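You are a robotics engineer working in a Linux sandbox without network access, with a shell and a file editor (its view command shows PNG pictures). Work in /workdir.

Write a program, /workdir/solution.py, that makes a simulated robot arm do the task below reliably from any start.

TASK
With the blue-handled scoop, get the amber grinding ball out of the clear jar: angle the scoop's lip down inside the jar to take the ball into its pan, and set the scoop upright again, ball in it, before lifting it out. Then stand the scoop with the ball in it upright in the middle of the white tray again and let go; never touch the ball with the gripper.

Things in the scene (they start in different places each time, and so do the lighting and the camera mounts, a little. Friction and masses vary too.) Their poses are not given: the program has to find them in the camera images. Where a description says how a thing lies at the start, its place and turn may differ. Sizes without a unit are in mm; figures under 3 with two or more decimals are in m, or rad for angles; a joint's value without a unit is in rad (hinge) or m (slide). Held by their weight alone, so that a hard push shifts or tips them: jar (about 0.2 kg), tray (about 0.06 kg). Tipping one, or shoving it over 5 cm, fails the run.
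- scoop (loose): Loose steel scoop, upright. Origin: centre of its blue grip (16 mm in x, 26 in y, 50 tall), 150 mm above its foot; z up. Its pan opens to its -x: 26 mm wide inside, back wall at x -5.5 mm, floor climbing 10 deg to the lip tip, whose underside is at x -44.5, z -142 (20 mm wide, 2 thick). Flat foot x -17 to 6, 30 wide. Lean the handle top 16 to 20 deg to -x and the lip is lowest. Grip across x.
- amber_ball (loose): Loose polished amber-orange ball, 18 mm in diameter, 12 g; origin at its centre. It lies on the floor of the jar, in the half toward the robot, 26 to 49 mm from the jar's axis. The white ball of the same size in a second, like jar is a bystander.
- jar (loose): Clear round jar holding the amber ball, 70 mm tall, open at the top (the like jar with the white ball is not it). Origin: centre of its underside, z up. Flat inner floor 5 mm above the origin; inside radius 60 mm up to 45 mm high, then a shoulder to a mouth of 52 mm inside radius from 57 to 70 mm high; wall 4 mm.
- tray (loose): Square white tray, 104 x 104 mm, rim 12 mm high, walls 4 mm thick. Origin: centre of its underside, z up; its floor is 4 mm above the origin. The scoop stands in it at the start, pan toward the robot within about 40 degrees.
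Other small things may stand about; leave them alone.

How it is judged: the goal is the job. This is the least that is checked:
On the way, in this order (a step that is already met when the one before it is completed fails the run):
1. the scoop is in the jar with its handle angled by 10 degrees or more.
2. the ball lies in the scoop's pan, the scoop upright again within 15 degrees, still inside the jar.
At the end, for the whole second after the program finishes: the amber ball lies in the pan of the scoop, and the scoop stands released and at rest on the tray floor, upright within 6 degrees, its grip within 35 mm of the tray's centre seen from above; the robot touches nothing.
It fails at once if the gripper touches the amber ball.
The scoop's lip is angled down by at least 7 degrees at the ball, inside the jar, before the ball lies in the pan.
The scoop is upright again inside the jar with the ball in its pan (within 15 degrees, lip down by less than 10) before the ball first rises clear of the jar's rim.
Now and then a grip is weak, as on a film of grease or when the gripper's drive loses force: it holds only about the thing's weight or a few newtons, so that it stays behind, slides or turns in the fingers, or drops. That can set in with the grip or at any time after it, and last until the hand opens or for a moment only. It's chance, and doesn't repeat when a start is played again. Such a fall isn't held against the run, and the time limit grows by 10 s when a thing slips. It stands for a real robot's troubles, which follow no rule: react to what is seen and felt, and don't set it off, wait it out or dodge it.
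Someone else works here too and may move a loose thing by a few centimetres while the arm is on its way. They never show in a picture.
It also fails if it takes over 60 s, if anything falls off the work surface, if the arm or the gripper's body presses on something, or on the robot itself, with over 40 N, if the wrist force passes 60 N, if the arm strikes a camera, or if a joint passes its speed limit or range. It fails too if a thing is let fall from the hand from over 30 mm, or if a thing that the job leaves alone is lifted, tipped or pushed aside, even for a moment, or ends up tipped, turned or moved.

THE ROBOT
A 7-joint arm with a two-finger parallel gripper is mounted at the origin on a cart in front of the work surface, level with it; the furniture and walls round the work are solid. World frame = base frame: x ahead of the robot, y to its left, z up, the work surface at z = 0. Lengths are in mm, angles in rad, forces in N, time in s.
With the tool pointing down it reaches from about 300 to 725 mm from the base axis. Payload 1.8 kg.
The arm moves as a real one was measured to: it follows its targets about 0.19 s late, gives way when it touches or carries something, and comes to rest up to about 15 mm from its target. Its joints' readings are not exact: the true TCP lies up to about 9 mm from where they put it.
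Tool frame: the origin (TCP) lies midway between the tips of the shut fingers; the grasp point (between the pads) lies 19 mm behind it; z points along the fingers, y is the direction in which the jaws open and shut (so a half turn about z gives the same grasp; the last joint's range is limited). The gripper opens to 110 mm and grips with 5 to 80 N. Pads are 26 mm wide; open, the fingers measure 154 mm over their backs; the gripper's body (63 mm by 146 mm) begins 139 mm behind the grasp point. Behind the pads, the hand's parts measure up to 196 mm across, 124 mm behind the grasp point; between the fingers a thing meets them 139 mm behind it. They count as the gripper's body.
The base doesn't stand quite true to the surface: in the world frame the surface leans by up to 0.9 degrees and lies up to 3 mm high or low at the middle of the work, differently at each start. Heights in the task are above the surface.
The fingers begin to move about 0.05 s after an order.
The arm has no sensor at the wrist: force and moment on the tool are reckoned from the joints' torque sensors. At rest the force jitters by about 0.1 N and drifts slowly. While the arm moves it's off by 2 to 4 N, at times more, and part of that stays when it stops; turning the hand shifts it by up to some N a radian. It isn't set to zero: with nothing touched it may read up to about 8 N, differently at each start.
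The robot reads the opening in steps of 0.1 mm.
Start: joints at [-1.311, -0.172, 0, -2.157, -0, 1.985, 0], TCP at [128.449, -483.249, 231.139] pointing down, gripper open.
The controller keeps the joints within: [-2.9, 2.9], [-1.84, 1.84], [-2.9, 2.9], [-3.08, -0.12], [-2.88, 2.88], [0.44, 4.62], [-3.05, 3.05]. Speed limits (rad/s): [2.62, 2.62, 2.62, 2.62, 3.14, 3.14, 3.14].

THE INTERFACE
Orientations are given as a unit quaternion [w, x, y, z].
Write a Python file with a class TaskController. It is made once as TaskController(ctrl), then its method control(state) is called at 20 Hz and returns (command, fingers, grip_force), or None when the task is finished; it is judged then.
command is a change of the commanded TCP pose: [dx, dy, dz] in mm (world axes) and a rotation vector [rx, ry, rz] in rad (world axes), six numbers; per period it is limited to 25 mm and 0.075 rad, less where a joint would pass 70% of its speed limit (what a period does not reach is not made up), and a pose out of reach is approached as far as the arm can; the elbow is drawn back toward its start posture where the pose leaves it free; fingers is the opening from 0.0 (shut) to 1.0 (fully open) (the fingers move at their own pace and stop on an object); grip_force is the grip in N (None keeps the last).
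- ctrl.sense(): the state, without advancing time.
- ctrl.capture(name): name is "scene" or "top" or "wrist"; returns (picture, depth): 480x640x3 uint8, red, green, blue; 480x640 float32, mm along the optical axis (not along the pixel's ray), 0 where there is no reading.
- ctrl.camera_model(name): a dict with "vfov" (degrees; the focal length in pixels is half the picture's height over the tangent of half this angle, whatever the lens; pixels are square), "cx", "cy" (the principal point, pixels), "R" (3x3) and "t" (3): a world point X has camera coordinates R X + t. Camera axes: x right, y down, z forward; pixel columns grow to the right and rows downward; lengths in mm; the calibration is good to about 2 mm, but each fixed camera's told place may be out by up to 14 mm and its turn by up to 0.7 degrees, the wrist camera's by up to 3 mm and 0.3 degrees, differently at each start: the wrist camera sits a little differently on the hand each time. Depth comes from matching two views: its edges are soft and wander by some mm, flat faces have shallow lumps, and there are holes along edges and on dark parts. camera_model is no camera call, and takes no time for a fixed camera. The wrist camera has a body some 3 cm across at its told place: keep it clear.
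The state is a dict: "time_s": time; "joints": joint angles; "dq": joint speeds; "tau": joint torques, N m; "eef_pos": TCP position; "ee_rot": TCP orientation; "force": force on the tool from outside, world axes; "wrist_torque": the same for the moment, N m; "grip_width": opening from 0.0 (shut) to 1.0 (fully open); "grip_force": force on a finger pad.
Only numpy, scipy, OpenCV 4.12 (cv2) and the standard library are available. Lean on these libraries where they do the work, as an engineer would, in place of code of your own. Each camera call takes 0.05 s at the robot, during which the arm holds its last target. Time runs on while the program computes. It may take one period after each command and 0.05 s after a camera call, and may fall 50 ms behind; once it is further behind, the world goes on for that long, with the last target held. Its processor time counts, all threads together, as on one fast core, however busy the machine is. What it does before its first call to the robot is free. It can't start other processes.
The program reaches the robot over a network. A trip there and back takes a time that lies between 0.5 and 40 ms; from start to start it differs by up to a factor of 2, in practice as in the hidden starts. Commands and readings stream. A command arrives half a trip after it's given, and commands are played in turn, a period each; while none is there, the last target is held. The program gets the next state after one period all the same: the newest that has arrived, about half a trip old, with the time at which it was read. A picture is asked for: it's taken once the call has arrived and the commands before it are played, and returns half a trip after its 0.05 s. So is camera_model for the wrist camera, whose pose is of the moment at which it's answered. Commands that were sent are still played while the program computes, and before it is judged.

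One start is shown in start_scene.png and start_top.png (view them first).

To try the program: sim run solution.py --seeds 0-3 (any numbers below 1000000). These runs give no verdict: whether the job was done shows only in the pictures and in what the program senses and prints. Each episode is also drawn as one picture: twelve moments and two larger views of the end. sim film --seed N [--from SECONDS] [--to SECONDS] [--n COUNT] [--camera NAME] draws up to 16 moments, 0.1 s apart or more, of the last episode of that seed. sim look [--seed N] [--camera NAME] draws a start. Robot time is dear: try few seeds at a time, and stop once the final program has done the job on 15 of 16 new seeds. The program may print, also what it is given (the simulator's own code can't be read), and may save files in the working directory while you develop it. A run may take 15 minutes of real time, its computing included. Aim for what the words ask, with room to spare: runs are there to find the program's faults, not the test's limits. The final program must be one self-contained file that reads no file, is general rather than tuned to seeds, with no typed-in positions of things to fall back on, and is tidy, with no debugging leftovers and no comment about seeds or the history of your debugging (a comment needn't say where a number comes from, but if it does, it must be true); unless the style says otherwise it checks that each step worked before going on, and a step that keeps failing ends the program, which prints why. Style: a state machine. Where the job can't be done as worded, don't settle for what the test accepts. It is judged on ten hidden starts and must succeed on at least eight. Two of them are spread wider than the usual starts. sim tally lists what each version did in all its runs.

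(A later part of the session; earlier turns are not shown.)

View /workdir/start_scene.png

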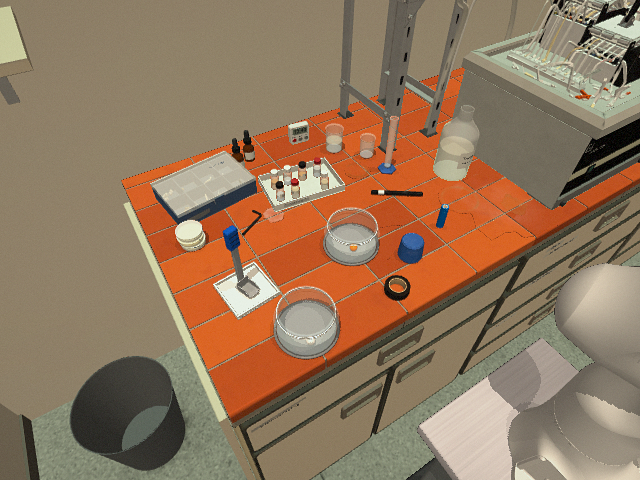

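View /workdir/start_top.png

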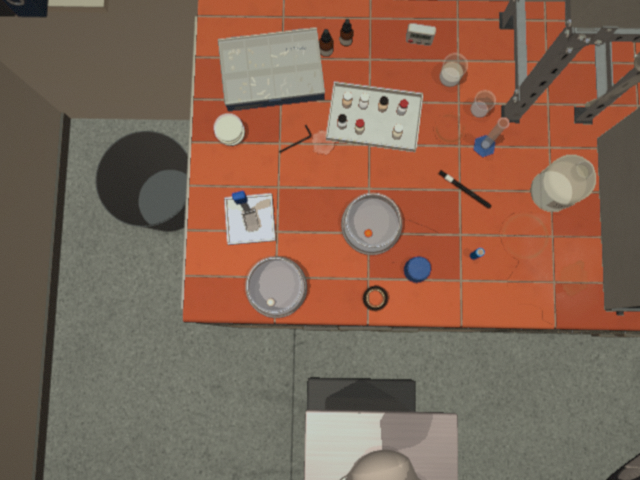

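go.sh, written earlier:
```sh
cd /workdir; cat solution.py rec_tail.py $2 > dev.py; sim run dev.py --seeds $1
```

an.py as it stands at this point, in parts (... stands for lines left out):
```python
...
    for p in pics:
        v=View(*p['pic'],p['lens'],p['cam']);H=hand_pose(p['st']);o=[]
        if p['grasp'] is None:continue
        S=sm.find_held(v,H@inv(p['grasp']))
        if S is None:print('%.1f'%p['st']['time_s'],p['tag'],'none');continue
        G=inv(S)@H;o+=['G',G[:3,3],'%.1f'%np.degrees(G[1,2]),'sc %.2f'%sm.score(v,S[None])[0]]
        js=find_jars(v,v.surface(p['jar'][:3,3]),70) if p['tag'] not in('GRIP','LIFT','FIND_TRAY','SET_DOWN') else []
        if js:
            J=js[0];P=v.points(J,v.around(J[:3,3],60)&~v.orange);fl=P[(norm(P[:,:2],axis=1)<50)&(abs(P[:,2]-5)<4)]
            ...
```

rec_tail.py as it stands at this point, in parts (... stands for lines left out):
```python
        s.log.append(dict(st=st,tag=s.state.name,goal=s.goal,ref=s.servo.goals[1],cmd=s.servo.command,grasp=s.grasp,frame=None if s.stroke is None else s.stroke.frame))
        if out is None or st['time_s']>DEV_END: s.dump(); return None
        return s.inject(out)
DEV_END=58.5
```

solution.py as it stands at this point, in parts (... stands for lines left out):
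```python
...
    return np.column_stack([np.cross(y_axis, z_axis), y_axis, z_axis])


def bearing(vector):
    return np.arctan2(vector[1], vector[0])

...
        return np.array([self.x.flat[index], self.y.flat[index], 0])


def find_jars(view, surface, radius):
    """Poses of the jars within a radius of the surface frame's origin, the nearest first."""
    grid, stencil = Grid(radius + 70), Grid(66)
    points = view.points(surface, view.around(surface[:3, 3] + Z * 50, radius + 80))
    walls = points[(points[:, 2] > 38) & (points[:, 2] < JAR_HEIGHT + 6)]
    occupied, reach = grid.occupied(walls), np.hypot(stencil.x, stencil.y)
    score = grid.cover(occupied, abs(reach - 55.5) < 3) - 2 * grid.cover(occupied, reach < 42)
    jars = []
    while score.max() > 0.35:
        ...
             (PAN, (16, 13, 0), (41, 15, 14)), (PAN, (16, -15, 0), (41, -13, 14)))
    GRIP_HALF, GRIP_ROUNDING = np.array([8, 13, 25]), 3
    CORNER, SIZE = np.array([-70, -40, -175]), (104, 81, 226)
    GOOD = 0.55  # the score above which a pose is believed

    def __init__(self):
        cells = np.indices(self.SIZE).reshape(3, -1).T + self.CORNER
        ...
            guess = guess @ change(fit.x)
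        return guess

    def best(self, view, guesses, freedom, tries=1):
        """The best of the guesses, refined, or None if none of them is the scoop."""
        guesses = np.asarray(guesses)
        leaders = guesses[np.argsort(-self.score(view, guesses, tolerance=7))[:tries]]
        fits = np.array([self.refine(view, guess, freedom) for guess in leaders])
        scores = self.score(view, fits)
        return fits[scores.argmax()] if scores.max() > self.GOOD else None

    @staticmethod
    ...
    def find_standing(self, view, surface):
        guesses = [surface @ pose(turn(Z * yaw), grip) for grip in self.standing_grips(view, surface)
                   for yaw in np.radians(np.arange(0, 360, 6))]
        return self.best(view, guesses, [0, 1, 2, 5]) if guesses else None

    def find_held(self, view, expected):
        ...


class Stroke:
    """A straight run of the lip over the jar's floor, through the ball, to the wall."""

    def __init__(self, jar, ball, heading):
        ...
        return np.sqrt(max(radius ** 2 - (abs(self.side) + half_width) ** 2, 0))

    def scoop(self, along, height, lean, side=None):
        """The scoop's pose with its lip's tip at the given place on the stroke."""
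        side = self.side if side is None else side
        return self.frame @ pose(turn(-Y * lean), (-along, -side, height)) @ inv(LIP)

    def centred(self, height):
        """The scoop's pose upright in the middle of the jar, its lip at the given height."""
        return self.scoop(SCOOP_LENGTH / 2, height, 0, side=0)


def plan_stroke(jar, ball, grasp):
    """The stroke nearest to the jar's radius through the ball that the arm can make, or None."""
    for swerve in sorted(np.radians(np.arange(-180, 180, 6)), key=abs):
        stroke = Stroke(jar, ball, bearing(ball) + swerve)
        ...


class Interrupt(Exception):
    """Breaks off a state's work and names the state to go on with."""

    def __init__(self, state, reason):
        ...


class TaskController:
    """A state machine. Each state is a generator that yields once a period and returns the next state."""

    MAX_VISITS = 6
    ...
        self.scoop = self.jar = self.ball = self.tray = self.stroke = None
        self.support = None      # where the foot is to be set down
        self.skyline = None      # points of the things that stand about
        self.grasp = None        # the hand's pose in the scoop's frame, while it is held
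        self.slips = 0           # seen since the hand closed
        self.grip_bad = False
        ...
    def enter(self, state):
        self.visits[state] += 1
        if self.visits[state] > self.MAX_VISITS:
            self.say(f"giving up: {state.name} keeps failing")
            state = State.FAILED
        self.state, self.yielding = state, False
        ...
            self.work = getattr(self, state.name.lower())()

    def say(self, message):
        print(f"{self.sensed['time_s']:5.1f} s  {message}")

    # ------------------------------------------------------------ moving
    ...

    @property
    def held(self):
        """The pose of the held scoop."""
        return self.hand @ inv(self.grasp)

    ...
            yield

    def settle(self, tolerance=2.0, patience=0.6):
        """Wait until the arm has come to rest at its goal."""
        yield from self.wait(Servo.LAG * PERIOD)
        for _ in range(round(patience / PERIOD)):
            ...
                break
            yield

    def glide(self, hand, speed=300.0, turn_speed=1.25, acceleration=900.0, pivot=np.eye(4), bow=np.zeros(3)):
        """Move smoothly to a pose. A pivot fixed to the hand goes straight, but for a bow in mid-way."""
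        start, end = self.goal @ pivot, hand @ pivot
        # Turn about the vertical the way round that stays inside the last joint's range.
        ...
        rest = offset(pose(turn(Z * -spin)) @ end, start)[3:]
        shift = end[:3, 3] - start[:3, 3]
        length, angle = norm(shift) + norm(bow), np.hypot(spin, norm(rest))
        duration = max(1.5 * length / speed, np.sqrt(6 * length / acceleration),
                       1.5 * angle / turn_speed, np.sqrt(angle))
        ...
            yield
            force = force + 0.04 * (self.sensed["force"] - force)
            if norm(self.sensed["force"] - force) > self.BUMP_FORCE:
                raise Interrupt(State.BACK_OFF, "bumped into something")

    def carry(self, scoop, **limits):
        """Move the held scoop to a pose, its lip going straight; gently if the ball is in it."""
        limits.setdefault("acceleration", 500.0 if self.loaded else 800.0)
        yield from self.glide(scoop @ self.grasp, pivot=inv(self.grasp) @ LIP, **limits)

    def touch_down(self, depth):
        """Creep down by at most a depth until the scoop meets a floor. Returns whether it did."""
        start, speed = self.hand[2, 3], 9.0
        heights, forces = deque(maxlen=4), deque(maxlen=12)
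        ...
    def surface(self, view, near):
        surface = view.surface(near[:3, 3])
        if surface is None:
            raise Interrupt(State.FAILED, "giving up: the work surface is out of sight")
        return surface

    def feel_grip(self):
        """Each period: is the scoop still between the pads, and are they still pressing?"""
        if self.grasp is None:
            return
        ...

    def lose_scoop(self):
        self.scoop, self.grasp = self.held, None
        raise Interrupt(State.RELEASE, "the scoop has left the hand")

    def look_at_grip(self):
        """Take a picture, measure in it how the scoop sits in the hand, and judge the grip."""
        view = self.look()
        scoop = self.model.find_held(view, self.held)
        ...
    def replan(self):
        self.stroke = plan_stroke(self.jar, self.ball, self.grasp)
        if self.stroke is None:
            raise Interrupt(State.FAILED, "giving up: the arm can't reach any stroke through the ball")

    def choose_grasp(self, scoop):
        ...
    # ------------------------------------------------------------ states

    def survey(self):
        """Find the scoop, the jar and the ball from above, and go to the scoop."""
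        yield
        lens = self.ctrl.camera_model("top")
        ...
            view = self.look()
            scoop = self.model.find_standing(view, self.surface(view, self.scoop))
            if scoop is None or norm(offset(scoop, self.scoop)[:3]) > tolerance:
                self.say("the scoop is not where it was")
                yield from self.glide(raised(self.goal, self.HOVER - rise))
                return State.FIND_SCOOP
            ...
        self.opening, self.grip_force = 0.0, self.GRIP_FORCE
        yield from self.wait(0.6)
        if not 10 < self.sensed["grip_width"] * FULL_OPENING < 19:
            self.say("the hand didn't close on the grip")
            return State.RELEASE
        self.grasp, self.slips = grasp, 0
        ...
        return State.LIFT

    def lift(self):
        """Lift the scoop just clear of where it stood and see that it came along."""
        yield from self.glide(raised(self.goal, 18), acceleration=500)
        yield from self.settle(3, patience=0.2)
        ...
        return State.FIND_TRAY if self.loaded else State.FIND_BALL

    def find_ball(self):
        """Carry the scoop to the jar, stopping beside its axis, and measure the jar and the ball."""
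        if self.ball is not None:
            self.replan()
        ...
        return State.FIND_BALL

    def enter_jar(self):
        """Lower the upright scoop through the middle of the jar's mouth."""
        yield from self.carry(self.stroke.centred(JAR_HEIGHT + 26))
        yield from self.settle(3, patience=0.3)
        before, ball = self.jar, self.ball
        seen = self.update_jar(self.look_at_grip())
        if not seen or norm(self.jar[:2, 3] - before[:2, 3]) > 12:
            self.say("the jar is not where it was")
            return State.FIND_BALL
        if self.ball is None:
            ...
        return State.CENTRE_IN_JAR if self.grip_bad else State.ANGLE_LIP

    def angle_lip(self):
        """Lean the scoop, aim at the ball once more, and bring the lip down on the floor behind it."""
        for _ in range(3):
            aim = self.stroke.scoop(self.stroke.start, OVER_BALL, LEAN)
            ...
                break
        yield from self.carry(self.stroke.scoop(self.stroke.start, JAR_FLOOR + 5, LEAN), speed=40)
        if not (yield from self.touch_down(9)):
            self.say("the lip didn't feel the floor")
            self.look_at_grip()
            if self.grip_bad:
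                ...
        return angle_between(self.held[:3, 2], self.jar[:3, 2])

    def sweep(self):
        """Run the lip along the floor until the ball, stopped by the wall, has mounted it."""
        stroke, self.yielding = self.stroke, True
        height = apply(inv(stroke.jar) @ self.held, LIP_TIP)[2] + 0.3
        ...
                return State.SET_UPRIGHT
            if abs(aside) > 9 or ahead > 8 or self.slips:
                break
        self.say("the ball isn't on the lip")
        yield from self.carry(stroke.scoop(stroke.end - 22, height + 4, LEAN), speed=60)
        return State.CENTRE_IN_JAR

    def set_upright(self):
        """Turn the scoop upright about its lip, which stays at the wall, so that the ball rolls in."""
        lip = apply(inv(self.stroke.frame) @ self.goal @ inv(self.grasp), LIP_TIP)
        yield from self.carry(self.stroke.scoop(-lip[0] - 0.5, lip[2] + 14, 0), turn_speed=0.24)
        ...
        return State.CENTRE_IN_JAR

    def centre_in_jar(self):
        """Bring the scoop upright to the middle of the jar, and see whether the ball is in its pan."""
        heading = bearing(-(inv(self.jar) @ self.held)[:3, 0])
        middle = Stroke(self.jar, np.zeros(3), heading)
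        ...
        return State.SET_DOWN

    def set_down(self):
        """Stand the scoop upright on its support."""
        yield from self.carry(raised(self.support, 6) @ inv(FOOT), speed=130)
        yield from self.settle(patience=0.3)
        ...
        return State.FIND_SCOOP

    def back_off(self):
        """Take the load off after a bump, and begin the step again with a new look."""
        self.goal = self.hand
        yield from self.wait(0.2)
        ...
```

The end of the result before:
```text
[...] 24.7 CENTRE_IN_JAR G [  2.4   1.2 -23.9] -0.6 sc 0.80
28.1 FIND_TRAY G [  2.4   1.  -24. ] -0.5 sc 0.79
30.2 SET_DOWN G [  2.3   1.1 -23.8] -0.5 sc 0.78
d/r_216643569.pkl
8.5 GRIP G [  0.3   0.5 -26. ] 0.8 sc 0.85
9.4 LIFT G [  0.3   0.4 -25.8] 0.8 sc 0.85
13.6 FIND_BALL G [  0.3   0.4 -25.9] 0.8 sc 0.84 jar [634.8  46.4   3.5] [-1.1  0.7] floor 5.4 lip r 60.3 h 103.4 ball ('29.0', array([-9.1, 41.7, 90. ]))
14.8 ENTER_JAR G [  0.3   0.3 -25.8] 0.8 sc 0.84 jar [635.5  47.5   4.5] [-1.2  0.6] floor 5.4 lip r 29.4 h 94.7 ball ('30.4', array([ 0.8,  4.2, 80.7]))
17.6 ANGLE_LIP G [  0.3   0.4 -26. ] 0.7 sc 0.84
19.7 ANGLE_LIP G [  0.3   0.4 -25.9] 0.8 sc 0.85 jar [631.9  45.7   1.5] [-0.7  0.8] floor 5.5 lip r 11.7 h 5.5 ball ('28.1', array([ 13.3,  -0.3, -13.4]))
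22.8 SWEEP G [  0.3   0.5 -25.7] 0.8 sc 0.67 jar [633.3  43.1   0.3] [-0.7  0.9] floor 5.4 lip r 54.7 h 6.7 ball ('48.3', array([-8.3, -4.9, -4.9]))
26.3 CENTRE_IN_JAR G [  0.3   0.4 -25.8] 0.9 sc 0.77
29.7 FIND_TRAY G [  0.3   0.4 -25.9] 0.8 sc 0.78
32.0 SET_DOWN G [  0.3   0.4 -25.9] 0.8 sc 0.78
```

```bash
cd /workdir; export OMP_NUM_THREADS=1 OPENBLAS_NUM_THREADS=1; python3 - <<'E'
s=open('p_a.py').read()
def rep(a,b):
    global s
    assert s.count(a)==1,a
    s=s.replace(a,b)
rep('''def find_jars(view, surface, radius):
    """Poses of the jars within a radius of the surface frame's origin, the nearest first."""''','''def find_jars(view, surface, radius, scoop=None):
    """Poses of the jars within a radius of the surface frame's origin, the nearest first.

    The points of a scoop whose pose is given are left out.
    """''')
rep('''    occupied, reach = grid''','''    if scoop is not None:
        walls = walls[(abs(apply(inv(scoop) @ surface, walls) - (-19, 0, -75)) > (29, 19, 90)).any(axis=1)]
    occupied, reach = grid''')
rep("- 2 * grid.cover(occupied, reach < 42)","- 1.5 * grid.cover(occupied, reach < 42)")
rep("    GOOD = 0.55  # the score above which a pose is believed\n","    ANY_POSE = [0, 1, 2, 3, 4, 5]\n")
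rep('''    def best(self, view, guesses, freedom, tries=1):
        """The best of the guesses, refined, or None if none of them is the scoop."""
        guesses = np.asarray(guesses)
''','''    def best(self, view, guesses, freedom, tries=1, enough=0.55):
        """The best of the guesses, refined, or None if none of them scores enough."""
        guesses = np.reshape(guesses, (-1, 4, 4))
        if not len(guesses):
            return None
''')
rep("scores.max() > self.GOOD","scores.max() > enough")
a=s.index('        return self.best(view, guesses, [0, 1, 2, 5])')
s=s[:a]+'''        return self.best(view, guesses, [0, 1, 2, 5], enough=0.68)

    def find_fallen(self, view, surface):
        """The pose of a scoop that leans or lies in any way, or None."""
        turns = list(product(np.radians(np.arange(0, 360, 4)), np.radians(np.arange(0, 360, 30))))
        swivels, rolls = (turn(np.outer(angles, Z)) for angles in np.transpose(turns))
        guesses = []
        for points in self.blue_things(view, surface):
            middle = np.median(points, axis=0) - 6 * Z
            for foot_height in (2, 10, 20, 40, 70):
                tilt = np.arccos(np.clip((middle[2] - foot_height) / (8 - FOOT_Z), -1, 1))
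                family = np.tile(pose(pos=middle), (len(turns), 1, 1))
                family[:, :3, :3] = swivels @ turn(Y * tilt) @ rolls
                family = surface @ family @ pose(pos=Z * -8 * np.cos(tilt))
                guesses.extend(family[np.argsort(-self.score(view, family, tolerance=7))[:3]])
        return self.best(view, guesses, self.ANY_POSE, tries=5, enough=0.5)

    def find_held(self, view, expected, jaw):
        """The pose of the scoop, or None. Held across its axis number `jaw`, it can only slide and swing."""
        freedom = [1 - jaw, 2, 3 + jaw]
        across, sideways = np.eye(3)[[jaw, 1 - jaw]]
        scoop = self.best(view, expected, freedom, enough=0.66)
        if scoop is None:
            swings = [pose(turn(across * angle)) for angle in np.radians(np.arange(-60, 61, 2.5))]
            slides = [pose(pos=sideways * a + Z * b) for a in range(-15, 16, 5) for b in range(-45, 21, 5)]
            scoop = self.best(view, (expected @ slides)[:, None] @ swings, freedom, enough=0.45)
        if scoop is None:
            return None
        grip = view.points(scoop, view.blue & view.around(scoop[:3, 3], 35))
        grip = grip[(abs(grip) < self.GRIP_HALF + 4).all(axis=1)]
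        return scoop @ pose(pos=across * np.percentile(grip[:, jaw], [5, 95]).mean()) if len(grip) > 100 else None
'''
rep('''def bearing(vector):''','''def righted(rot, up):
    """The rotation with its z axis swung up by the shortest way."""
    return Rotation.align_vectors(up, rot[:, 2])[0].as_matrix() @ rot


def bearing(vector):''')
open('p_a.py','w').write(s)
E
cat > p_b.py <<'E'


# ---------------------------------------------------------------- planning

LIP, FOOT = pose(pos=LIP_TIP), pose(pos=Z * FOOT_Z)
LEAN = np.radians(18.5)
OVER_BALL = 29.0  # height of the lip in the jar's frame at which it clears the ball
HOVER = 66.0      # how far back from a grasp the fingertips are well clear of the grip
# The hand in the scoop's frame for the two working grasps: across its x, fingertips at the grip's lower end.
GRASPS = [pose(axes(-Z, side * Y), Z * -26) for side in (1, -1)]


def jaw_axis(grasp):
    """The number of the scoop's axis across which a grasp closes."""
    return int(abs(grasp[:2, 1]).argmax())


def fit_for_work(grasp):
    """Whether a grasp is near enough to a working one to scoop with."""
    return (jaw_axis(grasp) == 0 and angle_between(grasp[:3, 2], -Z) < np.radians(12)
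            and grasp[2, 3] < -8 and abs(grasp[1, 3]) < 11)


class Stroke:
    """A straight run of the lip over the jar's floor, through the ball, to the wall."""

    def __init__(self, jar, ball, heading):
        self.heading = heading
        self.frame = jar @ pose(turn(Z * (heading + np.pi)))
        along, self.side = turn(Z * -heading)[:2] @ ball
        rearmost = SCOOP_LENGTH - self.half_chord(JAR_RADIUS - 2.5, PAN_HALF)
        self.start = max(rearmost, min(along - BALL_RADIUS - 6, rearmost + 17))
        self.pinch = self.half_chord(JAR_RADIUS - BALL_RADIUS, 0) - 6  # the ball is caught between lip and wall
        self.end = min(self.half_chord(JAR_RADIUS - 1.5, LIP_HALF),
                       self.half_chord(JAR_RADIUS - 1.5, PAN_HALF) + 3.5)
        self.gap = along - BALL_RADIUS - self.start  # between the ball and the lip as it comes down

    def half_chord(self, radius, half_width):
        return np.sqrt(max(radius ** 2 - (abs(self.side) + half_width) ** 2, 0))

    def scoop(self, along, height, lean, side=None):
        """The scoop's pose with its lip's tip at the given place on the stroke."""
        side = self.side if side is None else side
        return self.frame @ pose(turn(-Y * lean), (-along, -side, height)) @ inv(LIP)

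    def centred(self, height):
        """The scoop's pose upright in the middle of the jar, its lip at the given height."""
        return self.scoop(SCOOP_LENGTH / 2, height, 0, side=0)


def plan_stroke(jar, ball, grasp):
    """The stroke nearest to the jar's radius through the ball that the arm can make, or None."""
    for swerve in sorted(np.radians(np.arange(-180, 180, 6)), key=abs):
        stroke = Stroke(jar, ball, bearing(ball) + swerve)
        if swerve != 0 and (stroke.gap < -3 or abs(stroke.side) > 32):
            continue
        poses = (stroke.scoop(stroke.end, JAR_FLOOR, LEAN), stroke.scoop(stroke.start, OVER_BALL, LEAN),
                 stroke.centred(JAR_HEIGHT + 35))
        if all(reachable(scoop @ grasp) for scoop in poses):
            return stroke
    return None


def centred_in_jar(jar, scoop, height):
    """The scoop's pose righted and moved to the middle of the jar, its lip at the given height."""
    facing = jar[:3, :3].T @ righted(scoop[:3, :3], jar[:3, 2])
    return Stroke(jar, np.zeros(3), bearing(-facing[:, 0])).centred(height)


def stand_in_jar(jar, scoop, ball):
    """The foot's pose on the jar's floor, as near to the middle as a ball lying there allows."""
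    middle = centred_in_jar(jar, scoop, JAR_FLOOR + LIP_TIP[2] - FOOT_Z) @ FOOT
    if ball is None:
        return middle
    half = np.array([SCOOP_LENGTH / 2, PAN_HALF])
    ball = (middle[:3, :3].T @ jar[:3, :3] @ ball)[:2]
    shifts = np.array(list(product(range(-30, 31, 3), repeat=2)))
    shifts = shifts[norm(abs(shifts) + half, axis=1) < JAR_RADIUS - 4]
    room = ScoopModel.box(ball - shifts, half) - BALL_RADIUS
    return middle @ pose(pos=np.r_[shifts[(10 * np.minimum(room, 4) - norm(shifts, axis=1)).argmax()], 0])


def hand_clear(hand, opening, surface, obstacles):
    """Whether the open hand and the wrist keep off the work surface and the obstacle points."""
    tips = [(x, y, 0) for x in (-13, 13) for y in (-opening / 2 - 4, opening / 2 + 4)]
    if apply(inv(surface) @ hand, tips)[:, 2].min() < 3:
        return False
    x, y, z = apply(inv(hand), obstacles).T
    fingers = (z < 2) & (z > -143) & (abs(x) < 15) & (abs(y) > 8) & (abs(y) < opening / 2 + 6 - 0.45 * z)
    body = (z < -120) & (z > -480) & (x > -75) & (x < 105) & (abs(y) < 110)
    return np.count_nonzero(fingers | body) < 12


def plan_pickup(scoop, surface, obstacles, afterwards):
    """A grasp on a fallen scoop that is clear, and in reach both there and at its pose afterwards; or None."""
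    options = []
    for across, swing, depth in product((X, -X, Y, -Y), np.radians(np.arange(-60, 61, 15)), (24, 14, 7, 2, -3)):
        approach = turn(across * swing) @ -Z
        grasp = pose(axes(approach, np.cross(across, approach)), approach * depth)
        tilt = angle_between((scoop @ grasp)[:3, 2], -Z)
        facing_camera = grasp[2, 0] < 0.01  # the pan is not behind the fingers
        if tilt < np.radians(58):
            cost = tilt ** 2 + swing ** 2 + 0.4 * (not fit_for_work(grasp)) + 0.4 * (not facing_camera) - depth / 80
            options.append((cost + 0.1 * abs(wrist_turn(scoop @ grasp)), grasp))
    for _, grasp in sorted(options, key=lambda option: option[0]):
        hands = (scoop @ grasp, scoop @ grasp @ pose(pos=Z * -HOVER))
        if (all(hand_clear(hand, pickup_opening(grasp), surface, obstacles) for hand in hands)
                and all(reachable(hand) for hand in (*hands, afterwards @ grasp))):
            return grasp
    return None


def pickup_opening(grasp):
    return 2 * ScoopModel.GRIP_HALF[jaw_axis(grasp)] + 26


# ---------------------------------------------------------------- the job

class State(Enum):
    SURVEY = auto()
    FIND_SCOOP = auto()
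    REACH_STANDING = auto()
    REACH_FALLEN = auto()
    GRIP = auto()
    LIFT = auto()
    FIND_BALL = auto()
    ENTER_JAR = auto()
    ANGLE_LIP = auto()
    SWEEP = auto()
    SET_UPRIGHT = auto()
    CENTRE_IN_JAR = auto()
    FIND_TRAY = auto()
    SET_DOWN = auto()
    RELEASE = auto()
    BACK_OFF = auto()
    DONE = auto()
    FAILED = auto()


class Interrupt(Exception):
    """Breaks off a state's work and names the state to go on with."""

    def __init__(self, state, reason):
        super().__init__(reason)
        self.state = state


class TaskController:
    """A state machine. Each state is a generator that yields once a period and returns the next state."""

    MAX_VISITS = 8
    GRIP_FORCE, FIRM_GRIP_FORCE = 50.0, 80.0
    OPENING = 66.0
    BUMP_FORCE = 16.0
    LATE = 42.0  # after this time a small slip is not worth a new grasp

    def __init__(self, ctrl):
        self.model = ScoopModel()
        self.ctrl = ctrl
        self.sensed = ctrl.sense()
        self.servo = Servo(self.sensed)
        self.goal = hand_pose(self.sensed)
        self.wrist_lens = ctrl.camera_model("wrist")
        self.wrist_mount = inv(pose(self.wrist_lens["R"], self.wrist_lens["t"]) @ self.goal)
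        self.opening, self.grip_force = FULL_OPENING, self.GRIP_FORCE
        self.yielding = False

        self.scoop = self.jar = self.tray = None  # poses, as last seen
        self.ball = None         # its place on the floor in the jar's frame, if known
        self.stroke = None
        self.support = None      # the pose in which the foot is to be set down
        self.skyline = None      # points of what stands about: x, y and height above the surface
        self.next_grasp = None   # the grasp that the hand is about to close on
        self.grasp = None        # the hand's pose in the scoop's frame while it is held
        self.first_grasp = None  # the same when the hand had just closed
        self.slipping = False
        self.loaded = False      # the ball was last seen in the pan
        self.misses = 0          # looks in a row that didn't show what was sought

        self.visits = dict.fromkeys(State, 0)
        self.enter(State.SURVEY)

    def control(self, state):
        self.sensed = state
        while self.state not in (State.DONE, State.FAILED):
            try:
                self.feel_grip()
                next(self.work)
            except StopIteration as finished:
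                self.enter(finished.value)
            except Interrupt as interrupt:
                self.say(interrupt)
                self.enter(interrupt.state)
            else:
                command = self.servo.step(self.sensed, self.goal, self.yielding)
                return command, self.opening / FULL_OPENING, self.grip_force
        return None

    def enter(self, state):
        self.visits[state] += 1
        if self.visits[state] > self.MAX_VISITS:
            self.say(f"giving up: {state.name} keeps failing")
            state = State.FAILED
        self.state, self.yielding = state, False
        self.say(state.name)
        if state not in (State.DONE, State.FAILED):
            self.work = getattr(self, state.name.lower())()

    def say(self, message):
        print(f"{self.sensed['time_s']:5.1f} s  {message}")

    def missed(self, thing):
        """Count a look that didn't show a thing; the state that looked is tried again, or the job given up."""
        self.misses += 1
        self.say(f"{thing} doesn't show" if self.misses < 4 else f"giving up: {thing} can't be found")
        return self.state if self.misses < 4 else State.FAILED

    # ------------------------------------------------------------ moving

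    @property
    def hand(self):
        return hand_pose(self.sensed)

    @property
    def held(self):
        """The pose of the held scoop."""
        return self.hand @ inv(self.grasp)

    def wait(self, seconds):
        for _ in range(round(seconds / PERIOD)):
            yield

    def settle(self, tolerance=2.0, patience=0.5):
        """Wait until the arm has come to rest at its goal."""
        yield from self.wait(Servo.LAG * PERIOD)
        for _ in range(round(patience / PERIOD)):
            if norm(self.servo.error[:3]) < tolerance and norm(self.servo.speed[:3]) < 8:
                break
            yield

    def glide(self, hand, speed=300.0, turn_speed=1.25, acceleration=900.0, pivot=np.eye(4), bow=np.zeros(3)):
        """Move smoothly to a pose. A pivot fixed to the hand goes straight, but for a bow in mid-way."""
        start, end = self.goal @ pivot, hand @ pivot
        # Turn about the vertical the way round that stays inside the last joint's range.
        spin = wrap(bearing(hand[:3, 3]) - bearing(self.goal[:3, 3])) + wrist_turn(self.goal) - wrist_turn(hand)
        rest = offset(pose(turn(Z * -spin)) @ end, start)[3:]
        shift = end[:3, 3] - start[:3, 3]
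        length, angle = norm(shift) + norm(bow), np.hypot(spin, norm(rest))
        duration = max(1.5 * length / speed, np.sqrt(6 * length / acceleration),
                       1.5 * angle / turn_speed, np.sqrt(angle + 2 * norm(rest)))
        force = self.sensed["force"]
        for share in np.linspace(0, 1, int(duration / PERIOD) + 2)[1:]:
            share = share * share * (3 - 2 * share)
            self.goal = pose(turn(Z * spin * share) @ turn(rest * share) @ start[:3, :3],
                             start[:3, 3] + shift * share + bow * 4 * share * (1 - share)) @ inv(pivot)
            yield
            force = force + 0.04 * (self.sensed["force"] - force)
            if norm(self.sensed["force"] - force) > self.BUMP_FORCE:
                raise Interrupt(State.BACK_OFF, "bumped into something")

    def carry(self, scoop, **limits):
        """Move the held scoop to a pose, its lip going straight; gently if the ball is in it."""
        limits.setdefault("acceleration", 550.0 if self.loaded else 800.0)
        yield from self.glide(scoop @ self.grasp, pivot=inv(self.grasp) @ LIP, **limits)

    def touch_down(self, depth):
        """Creep down by at most a depth until the scoop meets a floor. Returns whether it did."""
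        start, speed = self.hand[2, 3], 10.0
        heights, forces = deque(maxlen=4), deque(maxlen=12)
        for step in range(round(depth / speed / PERIOD) + Servo.LAG):
            if step * speed * PERIOD < depth:
                self.goal = raised(self.goal, -speed * PERIOD)
            yield
            heights.append(self.hand[2, 3])
            forces.append(self.sensed["force"][2])
            push = forces[-1] - min(forces)
            stalled = heights[0] - heights[-1] < 0.4 and start - heights[-1] > 1 and step > Servo.LAG + 3
            if push > 5 or (stalled and push > 1.8):
                self.goal = raised(self.goal, heights[-1] - self.goal[2, 3])
                return True
        return False

    def rise_for(self, place):
        """Lift the scoop until it clears all that stands on the way to a place; returns the foot's height."""
        scoop = self.goal @ inv(self.grasp)
        foot = apply(scoop, Z * FOOT_Z)
        way, points = place[:2, 3] - foot[:2], self.skyline[:, :2] - foot[:2]
        share = np.clip(points @ way / max(way @ way, 1), 0, 1)
        near = norm(points - np.outer(share, way), axis=1) < 75
        height = np.max(self.skyline[near, 2], initial=JAR_HEIGHT) + 30
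        rise = place[2, 3] + height - min(foot[2], apply(scoop, LIP_TIP)[2])
        if rise > 12:
            yield from self.carry(raised(scoop, rise))
        return height

    def stop_beside(self, place, height, back):
        """Carry the scoop over a place on the surface, set back so that it doesn't hide the place."""
        target = place @ pose(pos=Z * (height - FOOT_Z))
        target[:3, 3] -= back * unit((target @ self.grasp)[:3, 0] * (1, 1, 0))
        yield from self.carry(target)
        yield from self.settle(4, patience=0.3)

    # ------------------------------------------------------------ sensing

    def look(self):
        picture = self.ctrl.capture("wrist")
        self.sensed = self.ctrl.sense()
        return View(*picture, self.wrist_lens, self.hand @ self.wrist_mount)

    def surface(self, view, near):
        surface = view.surface(near[:3, 3])
        if surface is None:
            raise Interrupt(State.FAILED, "giving up: the work surface is out of sight")
        return surface

    def pads_press(self):
        return self.sensed["grip_force"] > 0.4 * self.GRIP_FORCE

    def feel_grip(self):
        """Each period: is the scoop still between the pads, and are they still pressing?"""
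        if self.grasp is None:
            return
        if self.sensed["grip_width"] * FULL_OPENING < 4:
            self.scoop, self.grasp = self.held, None
            raise Interrupt(State.RELEASE, "the scoop has left the hand")
        if not self.pads_press():
            self.grip_force = self.FIRM_GRIP_FORCE

    def look_at_grip(self):
        """Take a picture, measure in it how the scoop sits in the hand, and judge the grip."""
        view = self.look()
        self.feel_grip()
        scoop = self.model.find_held(view, self.held, jaw_axis(self.grasp))
        if scoop is not None:
            self.grasp = inv(scoop) @ self.hand
        if self.first_grasp is None:
            self.first_grasp = self.grasp
        slip = norm(apply(self.first_grasp @ inv(self.grasp), LIP_TIP) - LIP_TIP)
        limit = 5 if self.sensed["time_s"] < self.LATE else 16
        self.slipping = slip > limit or not self.pads_press() or (scoop is None and fit_for_work(self.grasp))
        if self.slipping:
            self.grip_force = self.FIRM_GRIP_FORCE
            self.say(f"the grip is poor: slipped {slip:.0f} mm, pads press {self.sensed['grip_force']:.0f} N")
        return view

    def needs_new_grip(self):
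        return self.slipping or not fit_for_work(self.grasp)

    def update_jar(self, view, scoop):
        """Measure the jar again, and the ball on its floor. Returns whether the jar shows."""
        jars = find_jars(view, self.surface(view, self.jar), 50, scoop)
        if jars:
            self.jar = jars[0]
        self.ball = ball_in_jar(view, self.jar)
        return bool(jars)

    def in_jar(self, scoop):
        foot = apply(inv(self.jar) @ scoop, Z * FOOT_Z)
        return norm(foot[:2]) < JAR_RADIUS and foot[2] < JAR_HEIGHT

    def replan(self):
        self.stroke = plan_stroke(self.jar, self.ball, self.grasp)
        if self.stroke is None:
            raise Interrupt(State.FAILED, "giving up: the arm can't reach any stroke through the ball")

    def choose_grasp(self, scoop):
        """Of the two working grasps, the one that leaves the last joint most room here and at the ball."""
        def cost(grasp):
            here = wrist_turn(scoop @ grasp)
            total = 10 * (not reachable(scoop @ grasp)) + 0.3 * abs(here - wrist_turn(self.goal))
            if self.loaded or self.ball is None:
                return total
            there = abs(wrist_turn(Stroke(self.jar, self.ball, bearing(self.ball)).centred(0) @ grasp))
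            return total + 5 * max(abs(here) - 2.4, 0) + 5 * max(there - 2.1, 0) + 0.2 * there
        return min(GRASPS, key=cost)

    # ------------------------------------------------------------ states: taking the scoop

    def survey(self):
        """Find the scoop, the jar and the ball from above, and go to the scoop."""
        yield
        lens = self.ctrl.camera_model("top")
        view = View(*self.ctrl.capture("top"), lens, inv(pose(lens["R"], lens["t"])))
        surface = view.surface(view.on_plane(view.centre[None], np.eye(4), 0)[0], 400)
        if surface is None:
            return self.missed("the work surface")
        grips = self.model.standing_grips(view, surface)
        if not grips:
            return self.missed("the scoop")
        for self.jar in find_jars(view, surface, 450):
            self.ball = ball_in_jar(view, self.jar)
            if self.ball is not None:
                break
        else:
            return self.missed("a jar with the amber ball")
        self.misses = 0
        grip = min(grips, key=norm)
        self.tray = surface @ pose(pos=grip * (1, 1, 0))
        grip = apply(surface, grip)
        self.scoop = pose(axes(Z, grip), grip)

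        points = view.points(surface, ndimage.minimum_filter(view.valid, 3))
        points = points[points[:, 2] > 30]
        points = np.c_[apply(surface, points)[:, :2], points[:, 2]]
        self.skyline = points[norm(points[:, :2] - grip[:2], axis=1) > 50]

        self.opening = self.OPENING
        hover = raised(self.scoop @ self.choose_grasp(self.scoop), HOVER + 25)
        midway = (hover[:3, 3] + self.goal[:3, 3]) * (0.5, 0.5, 0)
        yield from self.glide(hover, speed=450, bow=Z * 90 + unit(midway) * max(380 - norm(midway), 0))
        return State.FIND_SCOOP

    def find_scoop(self):
        """Measure the scoop from above. The job is done if it stands in the tray with the ball in it."""
        if self.misses or angle_between(self.goal[:3, 2], -Z) > np.radians(8):
            facing = righted(self.goal[:3, :3], -Z)
            place = self.scoop[:3, 3] * (1, 1, 0) - facing[:, 0] * (30, 80, 180, -60)[self.misses]
            place *= np.clip(norm(place), 350, 680) / norm(place)
            yield from self.glide(pose(facing, place + Z * 250))
        yield from self.settle(4, patience=0.3)
        view = self.look()
        surface = self.surface(view, self.scoop)
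        standing = self.model.find_standing(view, surface)
        scoop = self.model.find_fallen(view, surface) if standing is None else standing
        if scoop is None:
            return self.missed("the scoop")
        self.misses = 0
        self.scoop, self.loaded = scoop, ball_in_pan(view, scoop)
        if norm(scoop[:2, 3] - self.jar[:2, 3]) < 170 and self.grasp_was_made():
            self.update_jar(view, scoop)
        if standing is None:
            return self.plan_for_fallen(view)
        tray = find_tray(view, self.surface(view, scoop), 60)
        if tray is not None:
            self.tray = tray
            foot = apply(inv(tray) @ scoop, Z * FOOT_Z)
            if self.loaded and norm(foot[:2]) < 25 and abs(foot[2] - TRAY_FLOOR) < 4:
                return State.DONE
        return State.REACH_STANDING

    def grasp_was_made(self):
        return self.visits[State.GRIP] > 0

    def plan_for_fallen(self, view):
        """Choose how to take a scoop that doesn't stand, from what the picture shows round it."""
        surface = self.surface(view, self.scoop)
        seen = view.points(np.eye(4), ~view.fingers & ndimage.minimum_filter(view.valid, 3))[::3]
        seen = seen[apply(inv(surface), seen)[:, 2] > 4]
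        seen = seen[self.model.distance(apply(inv(self.scoop), seen), order=0) > 9]
        far = self.skyline[norm(self.skyline[:, :2] - self.scoop[:2, 3], axis=1) > 130]
        if self.in_jar(self.scoop):
            afterwards = centred_in_jar(self.jar, self.scoop, OVER_BALL)
        else:
            afterwards = self.facing_tray(self.scoop) @ inv(FOOT)
        self.next_grasp = plan_pickup(self.scoop, surface, np.vstack([seen, far]), afterwards)
        if self.next_grasp is None:
            self.say("giving up: the scoop has fallen where the hand can't take it")
            return State.FAILED
        return State.REACH_FALLEN

    def reach_standing(self):
        """Come down round the standing scoop's grip, looking again on the way."""
        self.next_grasp = self.choose_grasp(self.scoop)
        for rise, tolerance in ((HOVER, 12), (0, 8)):
            yield from self.glide(raised(self.scoop @ self.next_grasp, rise))
            yield from self.settle(3, patience=0.3)
            view = self.look()
            scoop = self.model.find_standing(view, self.surface(view, self.scoop))
            if scoop is None or norm(offset(scoop, self.scoop)[:3]) > tolerance:
                self.say("the scoop is not where it was")
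                yield from self.glide(raised(self.goal, HOVER - rise))
                return State.FIND_SCOOP
            self.scoop = scoop
        yield from self.glide(self.scoop @ self.next_grasp)
        return State.GRIP

    def reach_fallen(self):
        """Bring the tilted hand round the grip of a scoop that leans or lies."""
        self.opening = pickup_opening(self.next_grasp)
        standoff = self.scoop @ self.next_grasp @ pose(pos=Z * -HOVER)
        yield from self.glide(raised(standoff, max(130 - standoff[2, 3], 0)), bow=Z * 15)
        yield from self.glide(standoff)
        yield from self.settle(3, patience=0.3)
        view = self.look()
        near = [pose(pos=shift) @ self.scoop for shift in product(range(-8, 9, 4), repeat=3)]
        scoop = self.model.best(view, near, ScoopModel.ANY_POSE, enough=0.45)
        if scoop is not None:
            self.scoop = scoop
        yield from self.glide(self.scoop @ self.next_grasp, speed=90)
        return State.GRIP

    def grip(self):
        """Close the hand, and check that the pads are on the grip and press."""
        yield from self.settle(1.5, patience=0.3)
        self.opening, self.grip_force = 0.0, self.GRIP_FORCE
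        yield from self.wait(0.5)
        width = 2 * ScoopModel.GRIP_HALF[jaw_axis(self.next_grasp)]
        if not width - 7 < self.sensed["grip_width"] * FULL_OPENING < width + 3:
            self.say("the hand didn't close on the grip")
            return State.RELEASE
        if not self.pads_press():
            self.say("the pads hardly press")
            self.opening = pickup_opening(self.next_grasp)
            yield from self.wait(0.2)
            return State.GRIP
        self.grasp, self.first_grasp = self.next_grasp, None
        self.look_at_grip()
        self.support = self.held @ FOOT
        if angle_between(self.support[:3, 2], Z) < np.radians(6):
            return State.LIFT
        self.support, self.loaded = None, False
        return State.CENTRE_IN_JAR if self.in_jar(self.held) else State.FIND_TRAY

    def lift(self):
        """Lift the scoop just clear of where it stood and see that it came along."""
        yield from self.glide(raised(self.goal, 20), acceleration=500)
        yield from self.wait(0.25)
        view = self.look_at_grip()
        self.loaded = ball_in_pan(view, self.held)
        if self.needs_new_grip():
            return State.SET_DOWN
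        if self.in_jar(self.held):
            return State.CENTRE_IN_JAR
        return State.FIND_TRAY if self.loaded else State.FIND_BALL

    # ------------------------------------------------------------ states: taking the ball

    def find_ball(self):
        """Carry the scoop to the jar, stopping beside its axis, and measure the jar and the ball."""
        if self.ball is not None:
            self.replan()
        height = yield from self.rise_for(self.jar)
        self.look_at_grip()
        if self.slipping and self.support is not None:
            return State.SET_DOWN
        self.support = None
        place = pose(righted(self.held[:3, :3], Z), self.jar[:3, 3]) if self.stroke is None else self.stroke.frame
        yield from self.stop_beside(place, height, back=55 + 20 * self.misses)
        view = self.look_at_grip()
        for jar in find_jars(view, self.surface(view, self.jar), 110):
            ball = ball_in_jar(view, jar)
            if ball is not None:
                self.jar, self.ball, self.misses = jar, ball, 0
                self.replan()
                return State.ENTER_JAR
        self.ball = None
        return self.missed("a jar with the amber ball")

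    def enter_jar(self):
        """Lower the upright scoop through the middle of the jar's mouth."""
        yield from self.carry(self.stroke.centred(JAR_HEIGHT + 32))
        yield from self.settle(3, patience=0.2)
        before, ball = self.jar, self.ball
        view = self.look_at_grip()
        if not self.update_jar(view, self.held) or norm(self.jar[:2, 3] - before[:2, 3]) > 12:
            self.say("the jar is not where it was")
            return State.FIND_BALL
        self.ball = ball  # from here the pan hides part of the ball
        self.replan()
        yield from self.carry(self.stroke.centred(OVER_BALL + 10), speed=120)
        return State.CENTRE_IN_JAR if self.needs_new_grip() else State.ANGLE_LIP

    def angle_lip(self):
        """Lean the scoop, aim at the ball once more, and bring the lip down on the floor behind it."""
        for _ in range(3):
            aim = self.stroke.scoop(self.stroke.start, OVER_BALL, LEAN)
            yield from self.carry(aim, speed=80, turn_speed=0.45 + angle_between(aim[:3, 1], self.held[:3, 1]) / 3)
            yield from self.settle(patience=0.3)
            view = self.look_at_grip()
            self.update_jar(view, self.held)
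            if self.needs_new_grip() or self.ball is None:
                return State.CENTRE_IN_JAR
            self.replan()
            change = offset(self.stroke.scoop(self.stroke.start, OVER_BALL, LEAN) @ LIP, aim @ LIP)
            if norm(change[:3]) < 8 and norm(change[3:]) < 0.3:
                break
        yield from self.carry(self.stroke.scoop(self.stroke.start, JAR_FLOOR + 4, LEAN), speed=40)
        if not (yield from self.touch_down(9)):
            self.say("the lip didn't feel the floor")
        return State.SWEEP

    def look_at_lip(self):
        """Measure everything again in mid-stroke. Returns how far the ball is ahead of the lip and aside of it."""
        view = self.look_at_grip()
        self.update_jar(view, self.held)
        if self.ball is None:
            return np.inf, np.inf
        self.stroke = Stroke(self.jar, self.ball, self.stroke.heading)
        ahead, aside, _ = LIP_TIP - apply(inv(self.held) @ self.jar, self.ball)
        return ahead, abs(aside)

    def lip_along(self):
        return -apply(inv(self.stroke.frame) @ self.held, LIP_TIP)[0]

    def sweep(self):
        """Run the lip along the floor until the ball, stopped by the wall, has mounted it."""
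        self.yielding = True
        touched = apply(inv(self.jar) @ self.held, LIP_TIP)[2]
        yield from self.carry(self.stroke.scoop(self.stroke.pinch - 6, touched, LEAN), speed=35)
        yield from self.settle(patience=0.1)
        ahead, aside = self.look_at_lip()
        for _ in range(3):
            if aside > 12 or ahead > 30:
                break
            # The wall's curve will roll the ball a little toward the jar's middle line.
            side = self.stroke.side - np.clip(0.3 * self.stroke.side, -3, 3)
            end = max(self.stroke.end, self.lip_along() + min(ahead + 6, 5))
            yield from self.carry(self.stroke.scoop(end, JAR_FLOOR, LEAN, side), speed=28)
            yield from self.settle(1.0, patience=0.2)
            ahead, aside = self.look_at_lip()
            if ahead < -4 and aside < 8:
                return State.SET_UPRIGHT
            if self.slipping:
                break
        self.say("the ball isn't on the lip")
        return State.CENTRE_IN_JAR

    def set_upright(self):
        """Turn the scoop upright about its lip, which stays at the wall, so that the ball rolls in."""
        lip = apply(inv(self.stroke.frame) @ self.held, LIP_TIP)
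        yield from self.carry(self.stroke.scoop(-lip[0] - 1.5, JAR_FLOOR + 15, 0, -lip[1]), turn_speed=0.22)
        yield from self.wait(0.15)
        self.loaded = True
        return State.CENTRE_IN_JAR

    def centre_in_jar(self):
        """Bring the scoop upright to the middle of the jar, and see whether the ball is in its pan."""
        yield from self.carry(centred_in_jar(self.jar, self.held, OVER_BALL + 8), speed=80, turn_speed=0.5)
        yield from self.settle(3, patience=0.2)
        view = self.look_at_grip()
        ball = self.ball
        self.update_jar(view, self.held)
        self.loaded = ball_in_pan(view, self.held)
        if self.loaded:
            self.ball = None
        if self.needs_new_grip():
            if self.ball is None and not self.loaded:
                self.ball = ball
            self.support = stand_in_jar(self.jar, self.held, self.ball)
            yield from self.carry(raised(self.support, OVER_BALL - 5) @ inv(FOOT), speed=80)
            return State.SET_DOWN
        self.support = None
        if self.loaded:
            return State.FIND_TRAY
        if self.ball is None:
            return State.FIND_BALL
        self.replan()
        return State.ANGLE_LIP

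    # ------------------------------------------------------------ states: putting the scoop back

    def facing_tray(self, scoop):
        """The pose on the tray's middle that a scoop comes to when righted and swung there with the arm."""
        swing = wrap(bearing(self.tray[:3, 3]) - bearing(scoop[:3, 3]))
        return pose(righted(turn(Z * swing) @ scoop[:3, :3], self.tray[:3, 2]), self.tray[:3, 3])

    def find_tray(self):
        """Lift the scoop clear, carry it to the tray and measure the tray."""
        from_jar = self.in_jar(self.held)
        height = yield from self.rise_for(self.tray)
        self.look_at_grip()
        if self.slipping and from_jar:
            return State.CENTRE_IN_JAR
        place = self.facing_tray(self.held)
        yield from self.stop_beside(place, height, back=20 + 20 * self.misses)
        view = self.look_at_grip()
        self.loaded = ball_in_pan(view, self.held)
        tray = find_tray(view, self.surface(view, self.tray), 100)
        if tray is None:
            return self.missed("the tray")
        self.tray, self.misses = tray, 0
        # The foot stands a little behind the middle, so that the lip too is well inside the rim.
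        self.support = pose(righted(place[:3, :3], tray[:3, 2]), tray[:3, 3]) @ pose(pos=(10, 0, TRAY_FLOOR))
        if not self.loaded and not self.needs_new_grip():
            return State.FIND_BALL
        yield from self.carry(raised(self.support, JAR_HEIGHT + 10) @ inv(FOOT))
        return State.SET_DOWN

    def set_down(self):
        """Stand the scoop upright on its support."""
        yield from self.carry(raised(self.support, 7) @ inv(FOOT), speed=140)
        yield from self.settle(patience=0.1)
        self.look_at_grip()
        yield from self.carry(raised(self.support, 4) @ inv(FOOT), speed=60)
        felt = yield from self.touch_down(11)
        self.yielding = True
        yield from self.wait(0.2)
        if not felt:
            view = self.look_at_grip()
            if apply(inv(self.surface(view, self.support)) @ self.held, Z * FOOT_Z)[2] > JAR_FLOOR + 3:
                self.say("the foot isn't down yet")
                self.support = raised(self.support, -6)
                return State.SET_DOWN
        self.scoop, self.grasp = self.held, None
        return State.RELEASE

    def release(self):
        """Open the hand and draw it back clear of the grip."""
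        self.opening = self.OPENING
        yield from self.wait(0.35)
        yield from self.glide(self.goal @ pose(pos=Z * -HOVER))
        yield from self.glide(raised(self.goal, np.clip(205 - self.goal[2, 3], 0, 150)))
        return State.FIND_SCOOP

    def back_off(self):
        """Take the load off after a bump, and begin the step again with a new look."""
        self.goal = self.hand
        yield from self.wait(0.2)
        yield from self.glide(raised(self.goal, 15))
        if self.grasp is None:
            return State.RELEASE
        yield from self.settle()
        self.look_at_grip()
        if self.in_jar(self.held):
            return State.CENTRE_IN_JAR
        return State.FIND_TRAY if self.loaded or self.needs_new_grip() else State.FIND_BALL
E
cat p_a.py p_b.py > solution.py
sed -i "s/S=sm.find_held(v,H@inv(p\['grasp'\]))/S=sm.find_held(v,H@inv(p['grasp']),jaw_axis(p['grasp']))/; s/\[:3,3\]),70) if/[:3,3]),50,S) if/" an.py; python3 an.py d/r_216643569.pkl
sed -i "s/^DEV_END=58.5/DEV_END=68.5/" rec_tail.py; bash go.sh 3-6
```

```text
d/r_216643569.pkl
8.5 GRIP G [  0.3   0.5 -26. ] 0.8 sc 0.85
9.4 LIFT G [  0.3   0.4 -25.8] 0.8 sc 0.85
13.6 FIND_BALL G [  0.3   0.4 -25.9] 0.8 sc 0.84 jar [634.8  46.4   3.5] [-1.1  0.7] floor 5.4 lip r 60.3 h 103.4 ball ('29.0', array([-9.1, 41.7, 90. ]))
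14.8 ENTER_JAR G [  0.3   0.3 -25.8] 0.8 sc 0.84 jar [635.5  47.5   4.5] [-1.2  0.6] floor 5.4 lip r 29.4 h 94.7 ball ('30.4', array([ 0.8,  4.2, 80.7]))
17.6 ANGLE_LIP G [  0.3   0.4 -26. ] 0.7 sc 0.84 jar [632.7  44.3   1.4] [-0.8  0.9] floor 5.4 lip r 14.0 h 31.8 ball ('28.1', array([20.3, -7.8, 11.9]))
19.7 ANGLE_LIP G [  0.3   0.4 -25.9] 0.8 sc 0.85 jar [631.9  45.7   1.5] [-0.7  0.8] floor 5.5 lip r 11.7 h 5.5 ball ('28.1', array([ 13.3,  -0.3, -13.4]))
22.8 SWEEP G [  0.3   0.5 -25.7] 0.8 sc 0.67 jar [633.4  43.    0.3] [-0.7  0.9] floor 5.4 lip r 54.7 h 6.8 ball ('48.2', array([-8.3, -5. , -4.9]))
26.3 CENTRE_IN_JAR G [  0.3   0.4 -25.8] 0.9 sc 0.77 jar [640.   42.    4.3] [-1.1  0.6] floor 5.4 lip r 18.5 h 39.0 ball ('16.3', array([-29.7, -10.7,  24.9]))
29.7 FIND_TRAY G [  0.3   0.4 -25.9] 0.8 sc 0.78
32.0 SET_DOWN G [  0.3   0.4 -25.9] 0.8 sc 0.78
seed 3: ran (42.09 s, 0.42 s of it while the program computed)
  peaks (forces smoothed over 0.04 s; joint_speed as a share of its limit): {'wrist_N': 2.71, 'joint_speed': 0.37}
  printed:
    0.0 SURVEY | 3.7 FIND_SCOOP | 4.3 REACH_STANDING | 7.1 GRIP | 8.3 LIFT | 9.1 FIND_BALL | 11.5 the grip is poor: slipped 5 mm, pads press 80 N | 11.5 ENTER_JAR | 12.8 the grip is poor: slipped 5 mm, pads press 80 N | 13.6 CENTRE_IN_JAR | 14.3 the grip is poor: slipped 5 mm, pads press 80 N | 14.5 SET_DOWN | 15.3 the grip is poor: slipped 5 mm, pads press 80 N | 16.5 RELEASE | 17.6 FIND_SCOOP | 18.2 REACH_STANDING | 21.1 GRIP | 22.2 LIFT | 23.1 CENTRE_IN_JAR | 23.9 ANGLE_LIP | 25.6 [R 631 ball r 33 dir 128 side -0.0 start 12.0 end 57.6] | 27.1 SWEEP | 30.3 SET_UPRIGHT | 32.7 CENTRE_IN_JAR | 33.9 FIND_TRAY | 36.6 SET_DOWN | 39.0 RELEASE | 40.2 FIND_SCOOP | 40.7 DONE
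    d/r_217146408.pkl
seed 4: ran (33.72 s, 0.33 s of it while the program computed)
  peaks (forces smoothed over 0.04 s; joint_speed as a share of its limit): {'wrist_N': 2.7, 'joint_speed': 0.38}
  printed:
    0.0 SURVEY | 3.1 FIND_SCOOP | 3.8 REACH_STANDING | 6.9 GRIP | 8.0 LIFT | 8.9 FIND_BALL | 11.7 ENTER_JAR | 13.9 ANGLE_LIP | 15.6 [R 566 ball r 11 dir 168 side -0.0 start -3.7 end 57.6] | 17.2 SWEEP | 20.8 SET_UPRIGHT | 23.2 CENTRE_IN_JAR | 24.4 FIND_TRAY | 28.2 SET_DOWN | 30.6 RELEASE | 31.9 FIND_SCOOP | 32.3 DONE
    d/r_217125331.pkl
seed 5: ran (50.63 s, 0.41 s of it while the program computed)
  peaks (forces smoothed over 0.04 s; joint_speed as a share of its limit): {'wrist_N': 2.43, 'joint_speed': 0.45}
  printed:
    0.0 SURVEY | 4.3 FIND_SCOOP | 4.7 REACH_STANDING | 8.1 GRIP | 9.1 LIFT | 10.0 FIND_BALL | 12.9 ENTER_JAR | 15.0 ANGLE_LIP | 16.8 [R 484 ball r 28 dir 105 side -0.0 start 12.0 end 57.6] | 17.7 [R 484 ball r 28 dir 105 side 0.0 start 12.0 end 57.6] | 19.3 SWEEP | 22.3 SET_UPRIGHT | 24.7 CENTRE_IN_JAR | 25.7 FIND_TRAY | 29.3 SET_DOWN | 32.1 RELEASE | 33.3 FIND_SCOOP | 33.8 REACH_STANDING | 39.8 GRIP | 41.0 LIFT | 41.8 FIND_TRAY | 44.8 SET_DOWN | 47.5 RELEASE | 48.8 FIND_SCOOP | 49.2 DONE
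    d/r_217155519.pkl
seed 6: ran (34.83 s, 0.33 s of it while the program computed)
  peaks (forces smoothed over 0.04 s; joint_speed as a share of its limit): {'wrist_N': 2.76, 'joint_speed': 0.37}
  printed:
    0.0 SURVEY | 3.3 FIND_SCOOP | 3.9 REACH_STANDING | 6.9 GRIP | 8.0 LIFT | 8.8 FIND_BALL | 13.8 ENTER_JAR | 15.8 ANGLE_LIP | 17.5 [R 575 ball r 25 dir -48 side -0.0 start 10.0 end 57.6] | 19.1 SWEEP | 22.0 SET_UPRIGHT | 24.5 CENTRE_IN_JAR | 25.7 FIND_TRAY | 29.4 SET_DOWN | 31.7 RELEASE | 32.9 FIND_SCOOP | 33.4 DONE
    d/r_217128882.pkl
seed 3 drawn, picture: /workdir/pics/film_10_3.png
seed 4 drawn, picture: /workdir/pics/film_10_4.png
seed 5 drawn, picture: /workdir/pics/film_10_5.png
seed 6 drawn, picture: /workdir/pics/film_10_6.png
4 run
```

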